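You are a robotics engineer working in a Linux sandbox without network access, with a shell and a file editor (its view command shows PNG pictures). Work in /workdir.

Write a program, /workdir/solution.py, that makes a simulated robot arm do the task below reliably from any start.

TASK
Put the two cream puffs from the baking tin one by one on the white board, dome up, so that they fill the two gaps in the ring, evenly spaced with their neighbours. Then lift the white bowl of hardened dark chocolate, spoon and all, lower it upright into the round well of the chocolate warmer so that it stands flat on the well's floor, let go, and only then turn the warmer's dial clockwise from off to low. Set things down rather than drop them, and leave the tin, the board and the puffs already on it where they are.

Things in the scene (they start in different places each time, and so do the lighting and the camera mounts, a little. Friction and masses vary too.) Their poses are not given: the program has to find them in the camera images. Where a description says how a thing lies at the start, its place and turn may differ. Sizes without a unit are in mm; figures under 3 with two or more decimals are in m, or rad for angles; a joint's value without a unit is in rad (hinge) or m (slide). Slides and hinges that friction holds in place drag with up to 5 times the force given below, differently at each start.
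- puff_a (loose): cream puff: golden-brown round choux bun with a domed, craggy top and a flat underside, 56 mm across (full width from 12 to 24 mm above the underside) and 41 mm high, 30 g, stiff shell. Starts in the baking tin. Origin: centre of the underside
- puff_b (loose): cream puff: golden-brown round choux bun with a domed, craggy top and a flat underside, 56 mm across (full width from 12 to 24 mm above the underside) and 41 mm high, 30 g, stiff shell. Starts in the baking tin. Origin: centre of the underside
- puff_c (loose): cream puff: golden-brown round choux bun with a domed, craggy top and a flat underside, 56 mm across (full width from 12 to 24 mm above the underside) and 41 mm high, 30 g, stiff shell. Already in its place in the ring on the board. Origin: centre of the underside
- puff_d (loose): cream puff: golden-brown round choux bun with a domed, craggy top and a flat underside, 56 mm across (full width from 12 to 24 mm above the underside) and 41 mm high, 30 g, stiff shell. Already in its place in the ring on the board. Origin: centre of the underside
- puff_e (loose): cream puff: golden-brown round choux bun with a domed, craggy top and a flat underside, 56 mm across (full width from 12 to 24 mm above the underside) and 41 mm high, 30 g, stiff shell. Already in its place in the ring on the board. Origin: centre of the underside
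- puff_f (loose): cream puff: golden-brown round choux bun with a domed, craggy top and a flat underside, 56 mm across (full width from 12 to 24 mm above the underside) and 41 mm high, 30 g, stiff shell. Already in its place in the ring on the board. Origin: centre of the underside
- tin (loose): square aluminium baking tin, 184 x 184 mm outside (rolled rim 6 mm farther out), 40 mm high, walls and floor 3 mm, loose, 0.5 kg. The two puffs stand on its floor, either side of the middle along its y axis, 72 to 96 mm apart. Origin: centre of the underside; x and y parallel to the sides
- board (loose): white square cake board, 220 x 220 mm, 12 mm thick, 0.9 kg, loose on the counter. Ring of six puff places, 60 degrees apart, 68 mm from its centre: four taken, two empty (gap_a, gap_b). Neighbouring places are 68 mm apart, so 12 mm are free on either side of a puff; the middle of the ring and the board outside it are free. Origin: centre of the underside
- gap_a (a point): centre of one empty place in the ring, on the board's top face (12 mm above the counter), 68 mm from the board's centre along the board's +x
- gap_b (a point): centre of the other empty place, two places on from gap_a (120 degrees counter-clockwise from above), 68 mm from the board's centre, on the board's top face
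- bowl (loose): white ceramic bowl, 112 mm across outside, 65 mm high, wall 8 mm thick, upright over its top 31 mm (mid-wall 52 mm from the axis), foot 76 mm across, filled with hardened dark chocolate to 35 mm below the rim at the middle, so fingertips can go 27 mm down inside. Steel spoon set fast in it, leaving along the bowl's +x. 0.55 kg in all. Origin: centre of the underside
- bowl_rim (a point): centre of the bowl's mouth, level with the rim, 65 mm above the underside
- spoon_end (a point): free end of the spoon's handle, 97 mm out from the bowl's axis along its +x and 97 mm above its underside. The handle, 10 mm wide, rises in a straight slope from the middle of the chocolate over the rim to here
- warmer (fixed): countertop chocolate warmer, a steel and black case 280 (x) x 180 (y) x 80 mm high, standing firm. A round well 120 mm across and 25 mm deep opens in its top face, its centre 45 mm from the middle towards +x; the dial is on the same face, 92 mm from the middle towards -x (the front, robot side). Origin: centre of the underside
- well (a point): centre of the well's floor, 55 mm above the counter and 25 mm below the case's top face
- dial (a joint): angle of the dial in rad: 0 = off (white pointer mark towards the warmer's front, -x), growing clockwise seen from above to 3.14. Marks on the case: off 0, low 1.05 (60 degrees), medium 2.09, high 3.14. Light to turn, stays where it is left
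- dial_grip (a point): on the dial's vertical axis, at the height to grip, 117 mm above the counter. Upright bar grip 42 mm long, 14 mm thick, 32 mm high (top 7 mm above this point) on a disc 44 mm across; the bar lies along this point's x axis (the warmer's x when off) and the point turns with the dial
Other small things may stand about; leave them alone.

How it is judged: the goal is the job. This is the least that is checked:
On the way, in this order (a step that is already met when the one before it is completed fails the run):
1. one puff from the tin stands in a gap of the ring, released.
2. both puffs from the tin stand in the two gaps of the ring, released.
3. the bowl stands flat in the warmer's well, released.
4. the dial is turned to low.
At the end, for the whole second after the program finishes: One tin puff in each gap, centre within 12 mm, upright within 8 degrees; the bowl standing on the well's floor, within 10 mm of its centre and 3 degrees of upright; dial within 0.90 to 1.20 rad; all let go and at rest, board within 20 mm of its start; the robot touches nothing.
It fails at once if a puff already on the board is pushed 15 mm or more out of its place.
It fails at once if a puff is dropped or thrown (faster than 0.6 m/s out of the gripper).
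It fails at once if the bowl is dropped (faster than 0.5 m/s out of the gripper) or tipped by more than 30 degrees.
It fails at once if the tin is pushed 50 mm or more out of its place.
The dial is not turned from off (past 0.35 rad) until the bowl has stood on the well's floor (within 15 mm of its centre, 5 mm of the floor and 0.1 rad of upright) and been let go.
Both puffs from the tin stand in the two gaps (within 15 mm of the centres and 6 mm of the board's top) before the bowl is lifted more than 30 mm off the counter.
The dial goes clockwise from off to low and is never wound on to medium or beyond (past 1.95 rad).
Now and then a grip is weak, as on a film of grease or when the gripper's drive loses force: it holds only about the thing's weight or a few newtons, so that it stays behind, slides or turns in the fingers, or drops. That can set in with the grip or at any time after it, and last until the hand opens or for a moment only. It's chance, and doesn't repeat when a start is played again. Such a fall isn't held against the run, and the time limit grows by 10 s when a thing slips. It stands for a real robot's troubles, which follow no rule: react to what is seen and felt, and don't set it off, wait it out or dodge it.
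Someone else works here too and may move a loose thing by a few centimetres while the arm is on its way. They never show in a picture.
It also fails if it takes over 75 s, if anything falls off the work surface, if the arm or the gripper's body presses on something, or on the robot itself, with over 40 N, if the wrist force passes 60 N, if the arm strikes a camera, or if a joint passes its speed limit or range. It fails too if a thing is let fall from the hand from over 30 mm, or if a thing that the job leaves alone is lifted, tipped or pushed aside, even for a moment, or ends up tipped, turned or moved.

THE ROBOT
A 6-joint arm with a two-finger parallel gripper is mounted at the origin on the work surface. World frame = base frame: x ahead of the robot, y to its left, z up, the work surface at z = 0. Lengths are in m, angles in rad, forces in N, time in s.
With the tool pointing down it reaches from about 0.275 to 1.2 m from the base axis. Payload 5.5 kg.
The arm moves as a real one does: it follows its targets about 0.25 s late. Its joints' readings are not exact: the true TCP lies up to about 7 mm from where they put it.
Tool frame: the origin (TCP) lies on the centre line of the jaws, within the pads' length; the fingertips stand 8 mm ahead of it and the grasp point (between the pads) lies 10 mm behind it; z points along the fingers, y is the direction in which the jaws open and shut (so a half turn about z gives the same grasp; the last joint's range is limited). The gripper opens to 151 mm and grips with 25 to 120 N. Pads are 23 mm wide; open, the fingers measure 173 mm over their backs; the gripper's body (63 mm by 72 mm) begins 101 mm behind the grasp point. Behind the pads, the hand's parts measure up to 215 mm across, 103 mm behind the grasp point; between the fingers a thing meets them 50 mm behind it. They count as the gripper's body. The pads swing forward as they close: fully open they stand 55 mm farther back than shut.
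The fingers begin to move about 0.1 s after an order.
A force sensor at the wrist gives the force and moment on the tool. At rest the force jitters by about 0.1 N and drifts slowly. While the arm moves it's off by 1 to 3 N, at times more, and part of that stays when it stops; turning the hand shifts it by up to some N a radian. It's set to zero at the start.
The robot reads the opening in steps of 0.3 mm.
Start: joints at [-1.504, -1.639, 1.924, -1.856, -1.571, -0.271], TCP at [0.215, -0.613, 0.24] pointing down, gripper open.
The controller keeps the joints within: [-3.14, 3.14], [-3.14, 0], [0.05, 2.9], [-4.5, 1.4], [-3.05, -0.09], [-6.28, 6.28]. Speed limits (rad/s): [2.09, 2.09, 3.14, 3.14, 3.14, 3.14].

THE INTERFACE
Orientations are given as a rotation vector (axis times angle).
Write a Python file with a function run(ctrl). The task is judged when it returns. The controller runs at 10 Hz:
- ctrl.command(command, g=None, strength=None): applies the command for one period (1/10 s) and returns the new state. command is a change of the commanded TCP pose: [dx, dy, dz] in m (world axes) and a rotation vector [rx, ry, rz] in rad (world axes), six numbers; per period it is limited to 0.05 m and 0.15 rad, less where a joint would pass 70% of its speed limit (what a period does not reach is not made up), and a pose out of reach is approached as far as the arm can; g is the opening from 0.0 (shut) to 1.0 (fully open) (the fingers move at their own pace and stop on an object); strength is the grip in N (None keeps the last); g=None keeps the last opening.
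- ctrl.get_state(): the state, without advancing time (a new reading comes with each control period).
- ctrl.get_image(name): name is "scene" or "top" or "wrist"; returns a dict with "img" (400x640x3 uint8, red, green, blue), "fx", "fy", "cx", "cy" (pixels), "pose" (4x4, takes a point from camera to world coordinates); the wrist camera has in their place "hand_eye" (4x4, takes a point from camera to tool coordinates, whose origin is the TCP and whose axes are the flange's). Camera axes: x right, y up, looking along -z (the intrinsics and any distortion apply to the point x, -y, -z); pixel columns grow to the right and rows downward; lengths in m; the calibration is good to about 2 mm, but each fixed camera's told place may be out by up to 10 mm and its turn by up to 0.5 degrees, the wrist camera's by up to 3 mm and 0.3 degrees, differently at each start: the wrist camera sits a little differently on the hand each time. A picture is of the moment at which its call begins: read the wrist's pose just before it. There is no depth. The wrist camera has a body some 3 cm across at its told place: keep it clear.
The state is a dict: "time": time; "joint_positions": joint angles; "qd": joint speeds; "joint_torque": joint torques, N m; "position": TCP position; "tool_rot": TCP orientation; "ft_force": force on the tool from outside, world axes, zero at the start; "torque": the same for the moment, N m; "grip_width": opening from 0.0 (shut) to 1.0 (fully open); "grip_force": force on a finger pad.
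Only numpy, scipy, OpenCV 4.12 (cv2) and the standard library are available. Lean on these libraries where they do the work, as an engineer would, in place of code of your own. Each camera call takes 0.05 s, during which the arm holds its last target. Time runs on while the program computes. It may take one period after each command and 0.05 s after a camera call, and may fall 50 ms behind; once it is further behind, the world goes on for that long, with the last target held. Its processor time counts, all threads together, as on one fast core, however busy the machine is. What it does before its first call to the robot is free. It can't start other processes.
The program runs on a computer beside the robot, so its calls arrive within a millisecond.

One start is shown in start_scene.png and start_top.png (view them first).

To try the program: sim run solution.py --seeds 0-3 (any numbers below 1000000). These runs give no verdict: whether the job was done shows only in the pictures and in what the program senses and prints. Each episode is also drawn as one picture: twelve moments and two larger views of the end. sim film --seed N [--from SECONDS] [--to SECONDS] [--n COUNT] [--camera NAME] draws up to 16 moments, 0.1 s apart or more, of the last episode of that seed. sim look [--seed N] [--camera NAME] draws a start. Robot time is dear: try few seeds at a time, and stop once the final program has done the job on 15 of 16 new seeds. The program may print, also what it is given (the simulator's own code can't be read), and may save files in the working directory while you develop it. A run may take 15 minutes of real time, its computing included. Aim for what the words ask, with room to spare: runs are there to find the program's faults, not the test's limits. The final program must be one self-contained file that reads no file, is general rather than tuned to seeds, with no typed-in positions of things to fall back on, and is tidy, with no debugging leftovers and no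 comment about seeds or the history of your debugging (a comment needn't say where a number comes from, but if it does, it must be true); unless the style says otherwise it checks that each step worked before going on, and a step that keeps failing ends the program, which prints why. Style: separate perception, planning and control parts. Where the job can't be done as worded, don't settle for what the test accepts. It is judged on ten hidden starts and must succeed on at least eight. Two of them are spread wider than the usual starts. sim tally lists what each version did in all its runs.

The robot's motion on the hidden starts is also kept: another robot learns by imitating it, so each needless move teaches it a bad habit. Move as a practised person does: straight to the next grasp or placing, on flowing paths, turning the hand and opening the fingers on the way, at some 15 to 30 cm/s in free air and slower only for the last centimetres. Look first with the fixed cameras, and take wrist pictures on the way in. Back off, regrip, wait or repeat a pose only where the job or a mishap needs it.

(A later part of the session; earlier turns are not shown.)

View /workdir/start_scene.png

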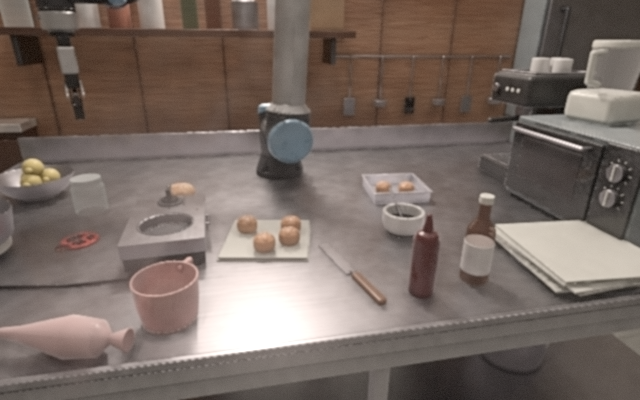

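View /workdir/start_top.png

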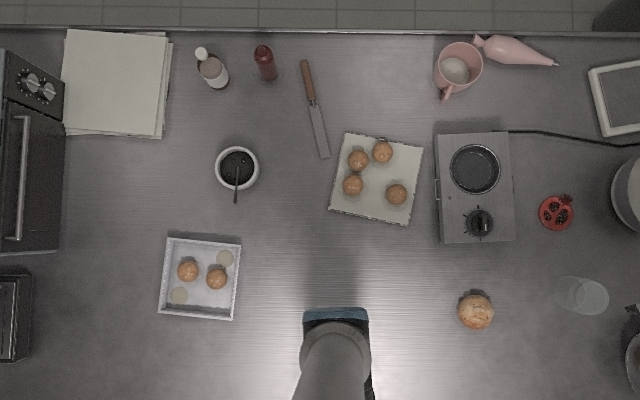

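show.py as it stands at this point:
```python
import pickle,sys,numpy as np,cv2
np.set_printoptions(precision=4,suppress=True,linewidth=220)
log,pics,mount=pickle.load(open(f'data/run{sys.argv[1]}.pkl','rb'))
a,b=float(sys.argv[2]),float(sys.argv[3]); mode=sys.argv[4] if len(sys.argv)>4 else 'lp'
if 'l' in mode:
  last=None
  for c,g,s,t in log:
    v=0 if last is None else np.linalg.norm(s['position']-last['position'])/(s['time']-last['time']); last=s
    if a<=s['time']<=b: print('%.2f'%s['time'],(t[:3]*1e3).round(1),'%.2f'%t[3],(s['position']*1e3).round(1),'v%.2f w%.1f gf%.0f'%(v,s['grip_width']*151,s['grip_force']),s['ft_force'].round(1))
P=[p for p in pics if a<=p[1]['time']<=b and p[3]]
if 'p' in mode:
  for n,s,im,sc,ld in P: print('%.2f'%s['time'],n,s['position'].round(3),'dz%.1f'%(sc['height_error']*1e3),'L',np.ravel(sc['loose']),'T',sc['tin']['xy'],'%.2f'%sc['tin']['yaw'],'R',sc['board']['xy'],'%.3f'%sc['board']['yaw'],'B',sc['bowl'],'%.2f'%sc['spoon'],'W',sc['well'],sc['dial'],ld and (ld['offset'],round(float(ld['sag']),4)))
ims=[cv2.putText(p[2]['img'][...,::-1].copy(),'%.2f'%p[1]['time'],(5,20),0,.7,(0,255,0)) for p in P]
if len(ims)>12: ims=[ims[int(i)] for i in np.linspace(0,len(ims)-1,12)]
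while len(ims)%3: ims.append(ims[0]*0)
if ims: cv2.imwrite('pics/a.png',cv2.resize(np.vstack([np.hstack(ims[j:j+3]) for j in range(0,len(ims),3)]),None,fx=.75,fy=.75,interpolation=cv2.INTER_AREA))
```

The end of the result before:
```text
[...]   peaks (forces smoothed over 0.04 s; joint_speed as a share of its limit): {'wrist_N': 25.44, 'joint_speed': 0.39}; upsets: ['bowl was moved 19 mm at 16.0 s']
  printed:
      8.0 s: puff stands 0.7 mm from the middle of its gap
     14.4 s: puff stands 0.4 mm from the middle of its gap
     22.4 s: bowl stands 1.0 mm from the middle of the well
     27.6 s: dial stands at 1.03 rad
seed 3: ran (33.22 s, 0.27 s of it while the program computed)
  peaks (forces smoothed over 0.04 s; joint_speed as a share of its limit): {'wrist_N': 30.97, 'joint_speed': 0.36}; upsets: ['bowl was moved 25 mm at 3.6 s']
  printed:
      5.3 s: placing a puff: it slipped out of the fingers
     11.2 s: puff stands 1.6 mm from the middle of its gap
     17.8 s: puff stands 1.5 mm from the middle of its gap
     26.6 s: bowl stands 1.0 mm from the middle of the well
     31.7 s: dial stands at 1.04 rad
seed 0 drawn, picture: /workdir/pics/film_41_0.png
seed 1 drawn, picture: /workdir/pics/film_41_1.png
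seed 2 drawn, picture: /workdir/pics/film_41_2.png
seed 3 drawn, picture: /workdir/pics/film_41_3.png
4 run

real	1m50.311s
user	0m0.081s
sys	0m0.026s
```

```bash
cd /workdir; python3 show.py 0 4.4 8 l; echo; python3 show.py 1 3 6 lp | cut -c1-130; echo; python3 show.py 3 4.2 8 l;  python3 show.py 3 3.8 7.5 p | cut -c1-130
```

View /workdir/pics/a.png

```text
4.47 [447.5 255.   14.9] -1.13 [448.3 253.9  26.6] v0.10 w77.9 gf0 [-0.1  0.9 -1.2]
4.57 [447.4 255.1  14.9] -1.13 [448.  254.4  21.1] v0.06 w77.9 gf0 [ 0.2  0.4 -0.8]
4.67 [447.3 255.1  14.9] -1.13 [447.7 254.7  18. ] v0.03 w77.9 gf0 [-0.4 -0.4 -0.8]
4.77 [447.3 255.1  14.9] -1.13 [447.5 254.9  16.3] v0.02 w77.9 gf0 [-0.6 -0.3 -0.2]
4.87 [447.3 255.1  14.9] -1.13 [447.4 255.   15.6] v0.01 w63.7 gf0 [-0.2 -0.1 -0.3]
4.97 [447.3 255.1  14.9] -1.13 [447.8 255.1  15.6] v0.00 w54.5 gf25 [-1.6 -0.2  6.5]
5.07 [447.3 255.1  20.9] -1.13 [447.8 255.2  15.7] v0.00 w54.5 gf26 [0.2 0.  0.6]
5.17 [447.3 255.1  34.9] -1.13 [447.2 255.1  17.3] v0.02 w54.5 gf26 [-1.1 -1.  -2. ]
5.27 [447.3 255.1  56.9] -1.13 [447.1 255.   23.7] v0.06 w55.3 gf2 [ 0.3 -1.1 -1.7]
5.37 [448.3 253.5  83.3] -1.12 [447.4 255.   36. ] v0.12 w55.3 gf0 [-0.8  0.2 -0.9]
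5.47 [454.4 243.7 103.2] -1.12 [448.4 254.3  54.1] v0.18 w33.8 gf0 [-1.5  0.6 -0.5]
5.57 [454.4 243.7 103.2] -1.12 [451.  251.2  73.7] v0.20 w7.8 gf0 [-0.8 -0.8  1.9]
5.67 [454.4 243.7 103.2] -1.12 [453.2 247.9  88. ] v0.15 w22.3 gf0 [ 1.  -0.1  1.8]
5.77 [454.4 243.7 103.2] -1.12 [454.  245.9  95.8] v0.08 w38.3 gf0 [ 0.3 -0.4  0.7]
5.87 [454.4 243.7 103.2] -1.12 [454.3 244.8  99.7] v0.04 w54.2 gf0 [ 0.1 -0.2  0.3]
5.97 [454.4 243.7 103.2] -1.12 [454.4 244.2 101.6] v0.02 w70.4 gf0 [ 0.3 -0.2  0.6]
6.07 [454.4 243.7 103.2] -1.12 [454.4 244.  102.4] v0.01 w77.9 gf0 [-0.1  0.5 -0.1]
6.22 [454.  244.5  97.3] -1.12 [454.5 243.8 102.8] v0.00 w77.9 gf0 [-0.1 -0.1  0. ]
6.32 [453.  246.2  83.4] -1.12 [454.5 244.1 100.9] v0.02 w77.9 gf0 [-0.7 -0.2  1. ]
6.47 [451.3 249.5  64.3] -1.12 [453.9 245.3  91.5] v0.06 w77.9 gf0 [-1.  -0.4  0.8]
6.57 [448.4 254.7  58.8] -1.12 [453.1 247.   81.7] v0.10 w77.9 gf0 [-1.2 -1.1 -0.5]
6.72 [448.3 255.   37.8] -1.12 [450.7 251.   67.5] v0.10 w77.9 gf0 [ 0.4 -0.1  1.2]
6.82 [448.2 255.1  27. ] -1.12 [449.9 253.   56.4] v0.11 w77.9 gf0 [-0.1 -0.2 -0.2]
6.97 [448.1 255.1  17. ] -1.12 [449.  254.4  39.3] v0.11 w77.9 gf0 [-0.5 -0.  -0.1]
7.07 [448.  255.1  14.9] -1.12 [448.6 254.7  30. ] v0.09 w77.9 gf0 [-0.7  0.1 -0. ]
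7.17 [448.  255.1  14.9] -1.12 [448.2 254.9  23. ] v0.07 w77.9 gf0 [-0.1  1.   0.7]
7.27 [448.  255.1  14.9] -1.12 [448.1 255.   18.9] v0.04 w77.9 gf0 [-0.4  0.7 -0.7]
7.37 [448.  255.1  14.9] -1.12 [448.  255.   16.8] v0.02 w77.9 gf0 [-0.   0.1 -0.3]
7.47 [448.  255.1  14.9] -1.12 [448.  255.   15.8] v0.01 w77.9 gf0 [-0.1 -0.  -0.4]
7.57 [448.  255.1  14.9] -1.12 [448.  255.1  15.3] v0.00 w63.7 gf0 [ 0.2  0.1 -0.5]
7.67 [448.  255.1  14.9] -1.12 [448.3 255.1  15.4] v0.00 w54.5 gf25 [-1.   0.   5.1]
7.77 [448.  255.1  20.9] -1.12 [448.3 255.1  15.5] v0.00 w54.5 gf26 [ 0.5  0.4 -0.1]
7.87 [448.  255.1  34.9] -1.12 [447.8 255.   17.2] v0.02 w54.5 gf26 [ 0.3  0.3 -0.9]
7.97 [448.  255.1  56.9] -1.12 [447.8 255.   23.6] v0.06 w54.5 gf26 [-0.4  0.1 -1.5]

3.02 [382.5  40.1 116.6] -1.49 [368.7 -24.5 128.7] v0.28 w77.9 gf0 [ 0.1 -0.3 -0.5]
3.12 [389.3  66.8 111.6] -1.50 [375.5   2.  123.8] v0.28 w77.9 gf0 [ 1.1 -0.7  0.4]
3.22 [396.1  93.3 106.6] -1.51 [382.3  28.5 118.8] v0.28 w77.9 gf0 [ 1.   0.5 -1.1]
3.32 [401.5 114.6 102.7] -1.52 [388.9  54.8 113.9] v0.28 w77.9 gf0 [-0.4  0.4 -0.9]
3.42 [407.4 137.4 102.1] -1.53 [395.1  79.8 109.5] v0.26 w77.9 gf0 [1.6 0.5 0.9]
3.57 [425.2 170.4  96.6] -1.54 [403.3 113.1 105. ] v0.23 w77.9 gf0 [-2.1 -0.5 -1.7]
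3.67 [434.2 188.9  87.2] -1.54 [411.9 134.9 102.2] v0.24 w77.9 gf0 [-1.1  0.4 -0.7]
3.82 [439.1 200.   64.9] -1.55 [425.4 165.4  94.2] v0.23 w77.9 gf0 [1.2 1.1 0.5]
3.92 [439.8 200.2  45.5] -1.55 [432.1 180.1  83.8] v0.19 w77.9 gf0 [-1.1  1.7 -0.6]
4.07 [439.9 200.7  27.2] -1.55 [437.3 192.9  62.3] v0.17 w77.9 gf0 [0.4 1.8 0.2]
4.17 [440.  201.   19.9] -1.55 [439.  196.9  48.2] v0.15 w77.9 gf0 [-0.1  0.7 -0.2]
4.32 [438.1 192.9  52.2] -1.55 [439.3 199.2  32.3] v0.11 w77.9 gf0 [ 0.6  0.7 -3. ]
4.42 [439.  196.9  48.2] -1.55 [438.9 197.8  35.5] v0.04 w77.9 gf0 [ 0.1 -0.4 -0.1]
4.52 [439.  196.9  54.2] -1.55 [439.3 196.9  41.7] v0.06 w77.9 gf0 [0.6 0.1 0.2]
4.62 [439.1 197.   57. ] -1.44 [439.2 196.8  46.9] v0.05 w77.9 gf0 [0.2 0.1 0.5]
4.72 [439.2 197.3  57.9] -1.33 [439.2 196.9  51.3] v0.04 w77.9 gf0 [ 0.5 -0.2  0.1]
4.82 [439.3 197.9  58.5] -1.22 [439.2 197.   54.4] v0.03 w77.9 gf0 [ 0.1  0.2 -0. ]
4.97 [439.4 198.6  58.7] -1.08 [439.3 197.5  57. ] v0.02 w77.9 gf0 [-0.1 -1.1  0.2]
5.07 [439.5 199.4  58.7] -0.93 [439.3 197.9  57.8] v0.01 w77.9 gf0 [-0.6 -0.1  0. ]
5.22 [439.4 200.1  58.1] -0.79 [439.4 198.7  58.4] v0.01 w77.9 gf0 [ 0.4  1.  -0.3]
5.32 [439.3 200.5  56.7] -0.64 [439.4 199.3  58.3] v0.01 w77.9 gf0 [-0.5  0.2  0.6]
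5.47 [438.9 200.5  38. ] -0.61 [439.5 200.   57. ] v0.01 w77.9 gf0 [-0.   0.2  1.2]
5.57 [438.7 200.4  27.1] -0.60 [439.6 200.3  50.9] v0.06 w77.9 gf0 [2.4 1.  1.5]
5.72 [438.6 200.   17.1] -0.60 [439.3 200.5  37.6] v0.09 w77.9 gf1 [0.  2.3 1.3]
5.82 [438.6 199.9  14.9] -0.60 [439.  200.3  29.2] v0.08 w77.9 gf0 [-0.4  0.4 -1. ]
5.92 [438.5 199.8  14.9] -0.60 [438.8 200.2  22.7] v0.07 w77.9 gf1 [-0.2  2.4  0.5]
3.42 wrist [0.395 0.08  0.109] dz0.0 L [0.426  0.2104 0.4753 0.2871] T [0.4566 0.2447] -1.88 R [ 0.4981 -0.0588] 2.653 B [0.6324 0
3.67 wrist [0.412 0.135 0.102] dz0.0 L [0.4394 0.1975 0.4886 0.2742] T [0.47   0.2318] -1.88 R [ 0.4981 -0.0588] 2.653 B [0.6324 0
3.92 wrist [0.432 0.18  0.084] dz0.0 L [0.4403 0.2003 0.4896 0.277 ] T [0.4669 0.2327] -1.88 R [ 0.4981 -0.0588] 2.653 B [0.6324 0
4.17 wrist [0.439 0.197 0.048] dz0.0 L [0.44   0.2011 0.4918 0.2735] T [0.4669 0.2327] -1.88 R [ 0.4981 -0.0588] 2.653 B [0.6324 0
4.82 wrist [0.439 0.197 0.054] dz0.0 L [0.4402 0.2011 0.4918 0.2735] T [0.5109 0.2187] -1.88 R [ 0.4981 -0.0588] 2.653 B [0.6324 0
5.07 wrist [0.439 0.198 0.058] dz0.0 L [0.4396 0.2006 0.4909 0.2766] T [0.5109 0.2187] -1.88 R [ 0.4981 -0.0588] 2.653 B [0.6324 0
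5.32 wrist [0.439 0.199 0.058] dz0.0 L [0.4392 0.2005 0.4909 0.2766] T [0.5109 0.2187] -1.88 R [ 0.4981 -0.0588] 2.653 B [0.6324 0
5.57 wrist [0.44  0.2   0.051] dz0.0 L [0.4386 0.2004 0.4909 0.2766] T [0.5109 0.2187] -1.88 R [ 0.4981 -0.0588] 2.653 B [0.6324 0

4.27 [444.7 172.7  14.9] -1.49 [444.3 171.9  23.3] v0.07 w77.9 gf0 [ 0.9 -0.1 -1.2]
4.37 [444.7 172.7  14.9] -1.49 [444.4 172.3  19. ] v0.04 w77.9 gf0 [-0.3 -0.9 -0.4]
4.47 [444.7 172.7  14.9] -1.49 [444.5 172.5  16.9] v0.02 w77.9 gf0 [-0.3 -0.2 -0.1]
4.57 [444.7 172.7  14.9] -1.49 [444.6 172.6  15.8] v0.01 w77.9 gf0 [-0.4 -0.2  0. ]
4.67 [444.7 172.7  14.9] -1.49 [444.6 172.7  15.3] v0.01 w63.7 gf0 [-0.3 -0.2 -0.3]
4.77 [444.7 172.7  14.9] -1.49 [445.1 172.7  15.4] v0.01 w54.8 gf25 [-1.5 -0.1  6. ]
4.87 [444.7 172.7  20.9] -1.49 [445.1 172.7  15.6] v0.00 w54.8 gf26 [0.  0.2 0.5]
4.97 [444.7 172.7  34.9] -1.49 [444.5 172.7  17.3] v0.02 w54.5 gf27 [-0.7 -0.1 -2. ]
5.07 [444.7 172.7  56.9] -1.49 [444.4 172.7  23.6] v0.06 w55.3 gf2 [ 1.2 -0.9 -1.7]
5.17 [445.7 171.1  83.2] -1.49 [444.8 172.6  36. ] v0.12 w55.0 gf0 [ 0.2 -0.5 -2. ]
5.27 [451.6 161.4 103. ] -1.49 [445.8 171.9  54. ] v0.18 w33.2 gf0 [ 0.7 -0.2 -1.9]
5.37 [451.6 161.4 103. ] -1.49 [448.4 168.6  73.6] v0.20 w7.3 gf0 [ 1.4 -0.2  1.4]
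5.47 [451.6 161.4 103. ] -1.49 [450.5 165.4  87.7] v0.15 w21.8 gf0 [-0.  -0.   0.2]
5.57 [451.6 161.4 103. ] -1.49 [451.2 163.4  95.5] v0.08 w37.7 gf0 [ 0.8 -0.2  0.6]
5.67 [451.6 161.4 103. ] -1.49 [451.5 162.4  99.4] v0.04 w53.6 gf0 [-0.  -0.3  0.2]
5.77 [451.6 161.4 103. ] -1.49 [451.6 161.9 101.3] v0.02 w69.8 gf0 [ 0.1 -0.2  0.2]
5.87 [451.6 161.4 103. ] -1.49 [451.6 161.7 102.2] v0.01 w77.9 gf0 [ 0.3 -0.1 -0.4]
6.02 [451.2 162.2  97. ] -1.49 [451.7 161.5 102.5] v0.00 w77.9 gf0 [ 0.2 -0.2 -0.4]
6.12 [450.3 164.   83.2] -1.49 [451.7 161.8 100.6] v0.02 w77.9 gf0 [ 0.4 -0.5  0.6]
6.27 [448.9 167.2  64.2] -1.49 [451.1 163.   91.2] v0.06 w77.9 gf0 [-0.4  0.6  0.5]
6.37 [446.4 172.4  58.6] -1.49 [450.5 164.6  81.4] v0.10 w77.9 gf0 [-0.1  0.6 -0.8]
6.52 [446.4 172.8  37.5] -1.49 [448.4 168.7  67.3] v0.10 w77.9 gf0 [-1.  -0.3 -0. ]
6.62 [446.4 172.8  26.8] -1.49 [447.8 170.6  56.2] v0.11 w77.9 gf0 [0.4 0.7 0.7]
6.77 [446.3 172.7  16.9] -1.49 [447.1 172.   39.1] v0.11 w77.9 gf0 [ 0.7  1.  -0.2]
6.87 [446.3 172.6  14.9] -1.49 [446.8 172.4  29.8] v0.09 w77.9 gf0 [ 0.1 -0.2 -1.6]
6.97 [446.3 172.6  14.9] -1.49 [446.5 172.5  22.9] v0.07 w77.9 gf0 [ 0.   0.5 -1.1]
7.07 [446.3 172.6  14.9] -1.49 [446.3 172.6  18.9] v0.04 w77.9 gf0 [ 0.1 -0.7 -0.3]
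7.17 [446.3 172.6  14.9] -1.49 [446.3 172.6  16.8] v0.02 w77.9 gf0 [-0.2 -0.6 -0.8]
7.27 [446.3 172.6  14.9] -1.49 [446.3 172.6  15.8] v0.01 w77.9 gf0 [ 0.1 -0.4 -0.5]
7.37 [446.3 172.6  14.9] -1.49 [446.3 172.6  15.3] v0.00 w63.7 gf0 [ 0.  -0.4 -0.6]
7.47 [446.3 172.6  14.9] -1.49 [446.6 172.6  15.4] v0.00 w54.5 gf25 [-1.1 -0.3  4.2]
7.57 [446.3 172.6  20.9] -1.49 [446.6 172.6  15.4] v0.00 w54.5 gf26 [ 0.3 -0.5 -0.7]
7.67 [446.3 172.6  34.9] -1.49 [446.1 172.6  17.2] v0.02 w54.5 gf26 [-0.4 -0.7 -1.3]
7.77 [446.3 172.6  56.9] -1.49 [446.1 172.6  23.6] v0.06 w55.3 gf4 [-0.4 -0.7 -2. ]
7.87 [447.3 170.9  83.2] -1.48 [446.4 172.5  36. ] v0.12 w55.3 gf3 [-0.7 -1.4 -1.1]
7.97 [453.3 161.1 103.1] -1.48 [447.4 171.7  54. ] v0.18 w55.3 gf3 [-1.1  0.5 -0.6]
3.92 wrist [0.442 0.164 0.062] dz0.0 L [0.4446 0.1725 0.4837 0.247 ] T [0.4667 0.207 ] -1.87 R [ 0.5324 -0.0899] 0.185 B [0.5754 0
5.87 wrist [0.452 0.162 0.102] dz0.0 L [0.484  0.2477] T [0.4667 0.207 ] -1.87 R [ 0.5324 -0.0899] 0.185 B [0.5754 0.3572] 0.07 W 
6.12 wrist [0.452 0.162 0.101] dz0.0 L [0.484  0.2477 0.4463 0.1716] T [0.4667 0.207 ] -1.87 R [ 0.5324 -0.0899] 0.185 B [0.5754 0
6.37 wrist [0.451 0.165 0.081] dz0.0 L [0.4834 0.2525 0.4464 0.1727] T [0.4667 0.207 ] -1.87 R [ 0.5324 -0.0899] 0.185 B [0.5754 0
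6.62 wrist [0.448 0.171 0.056] dz0.0 L [0.4852 0.2507 0.4464 0.1729] T [0.4667 0.207 ] -1.87 R [ 0.5324 -0.0899] 0.185 B [0.5754 0
```

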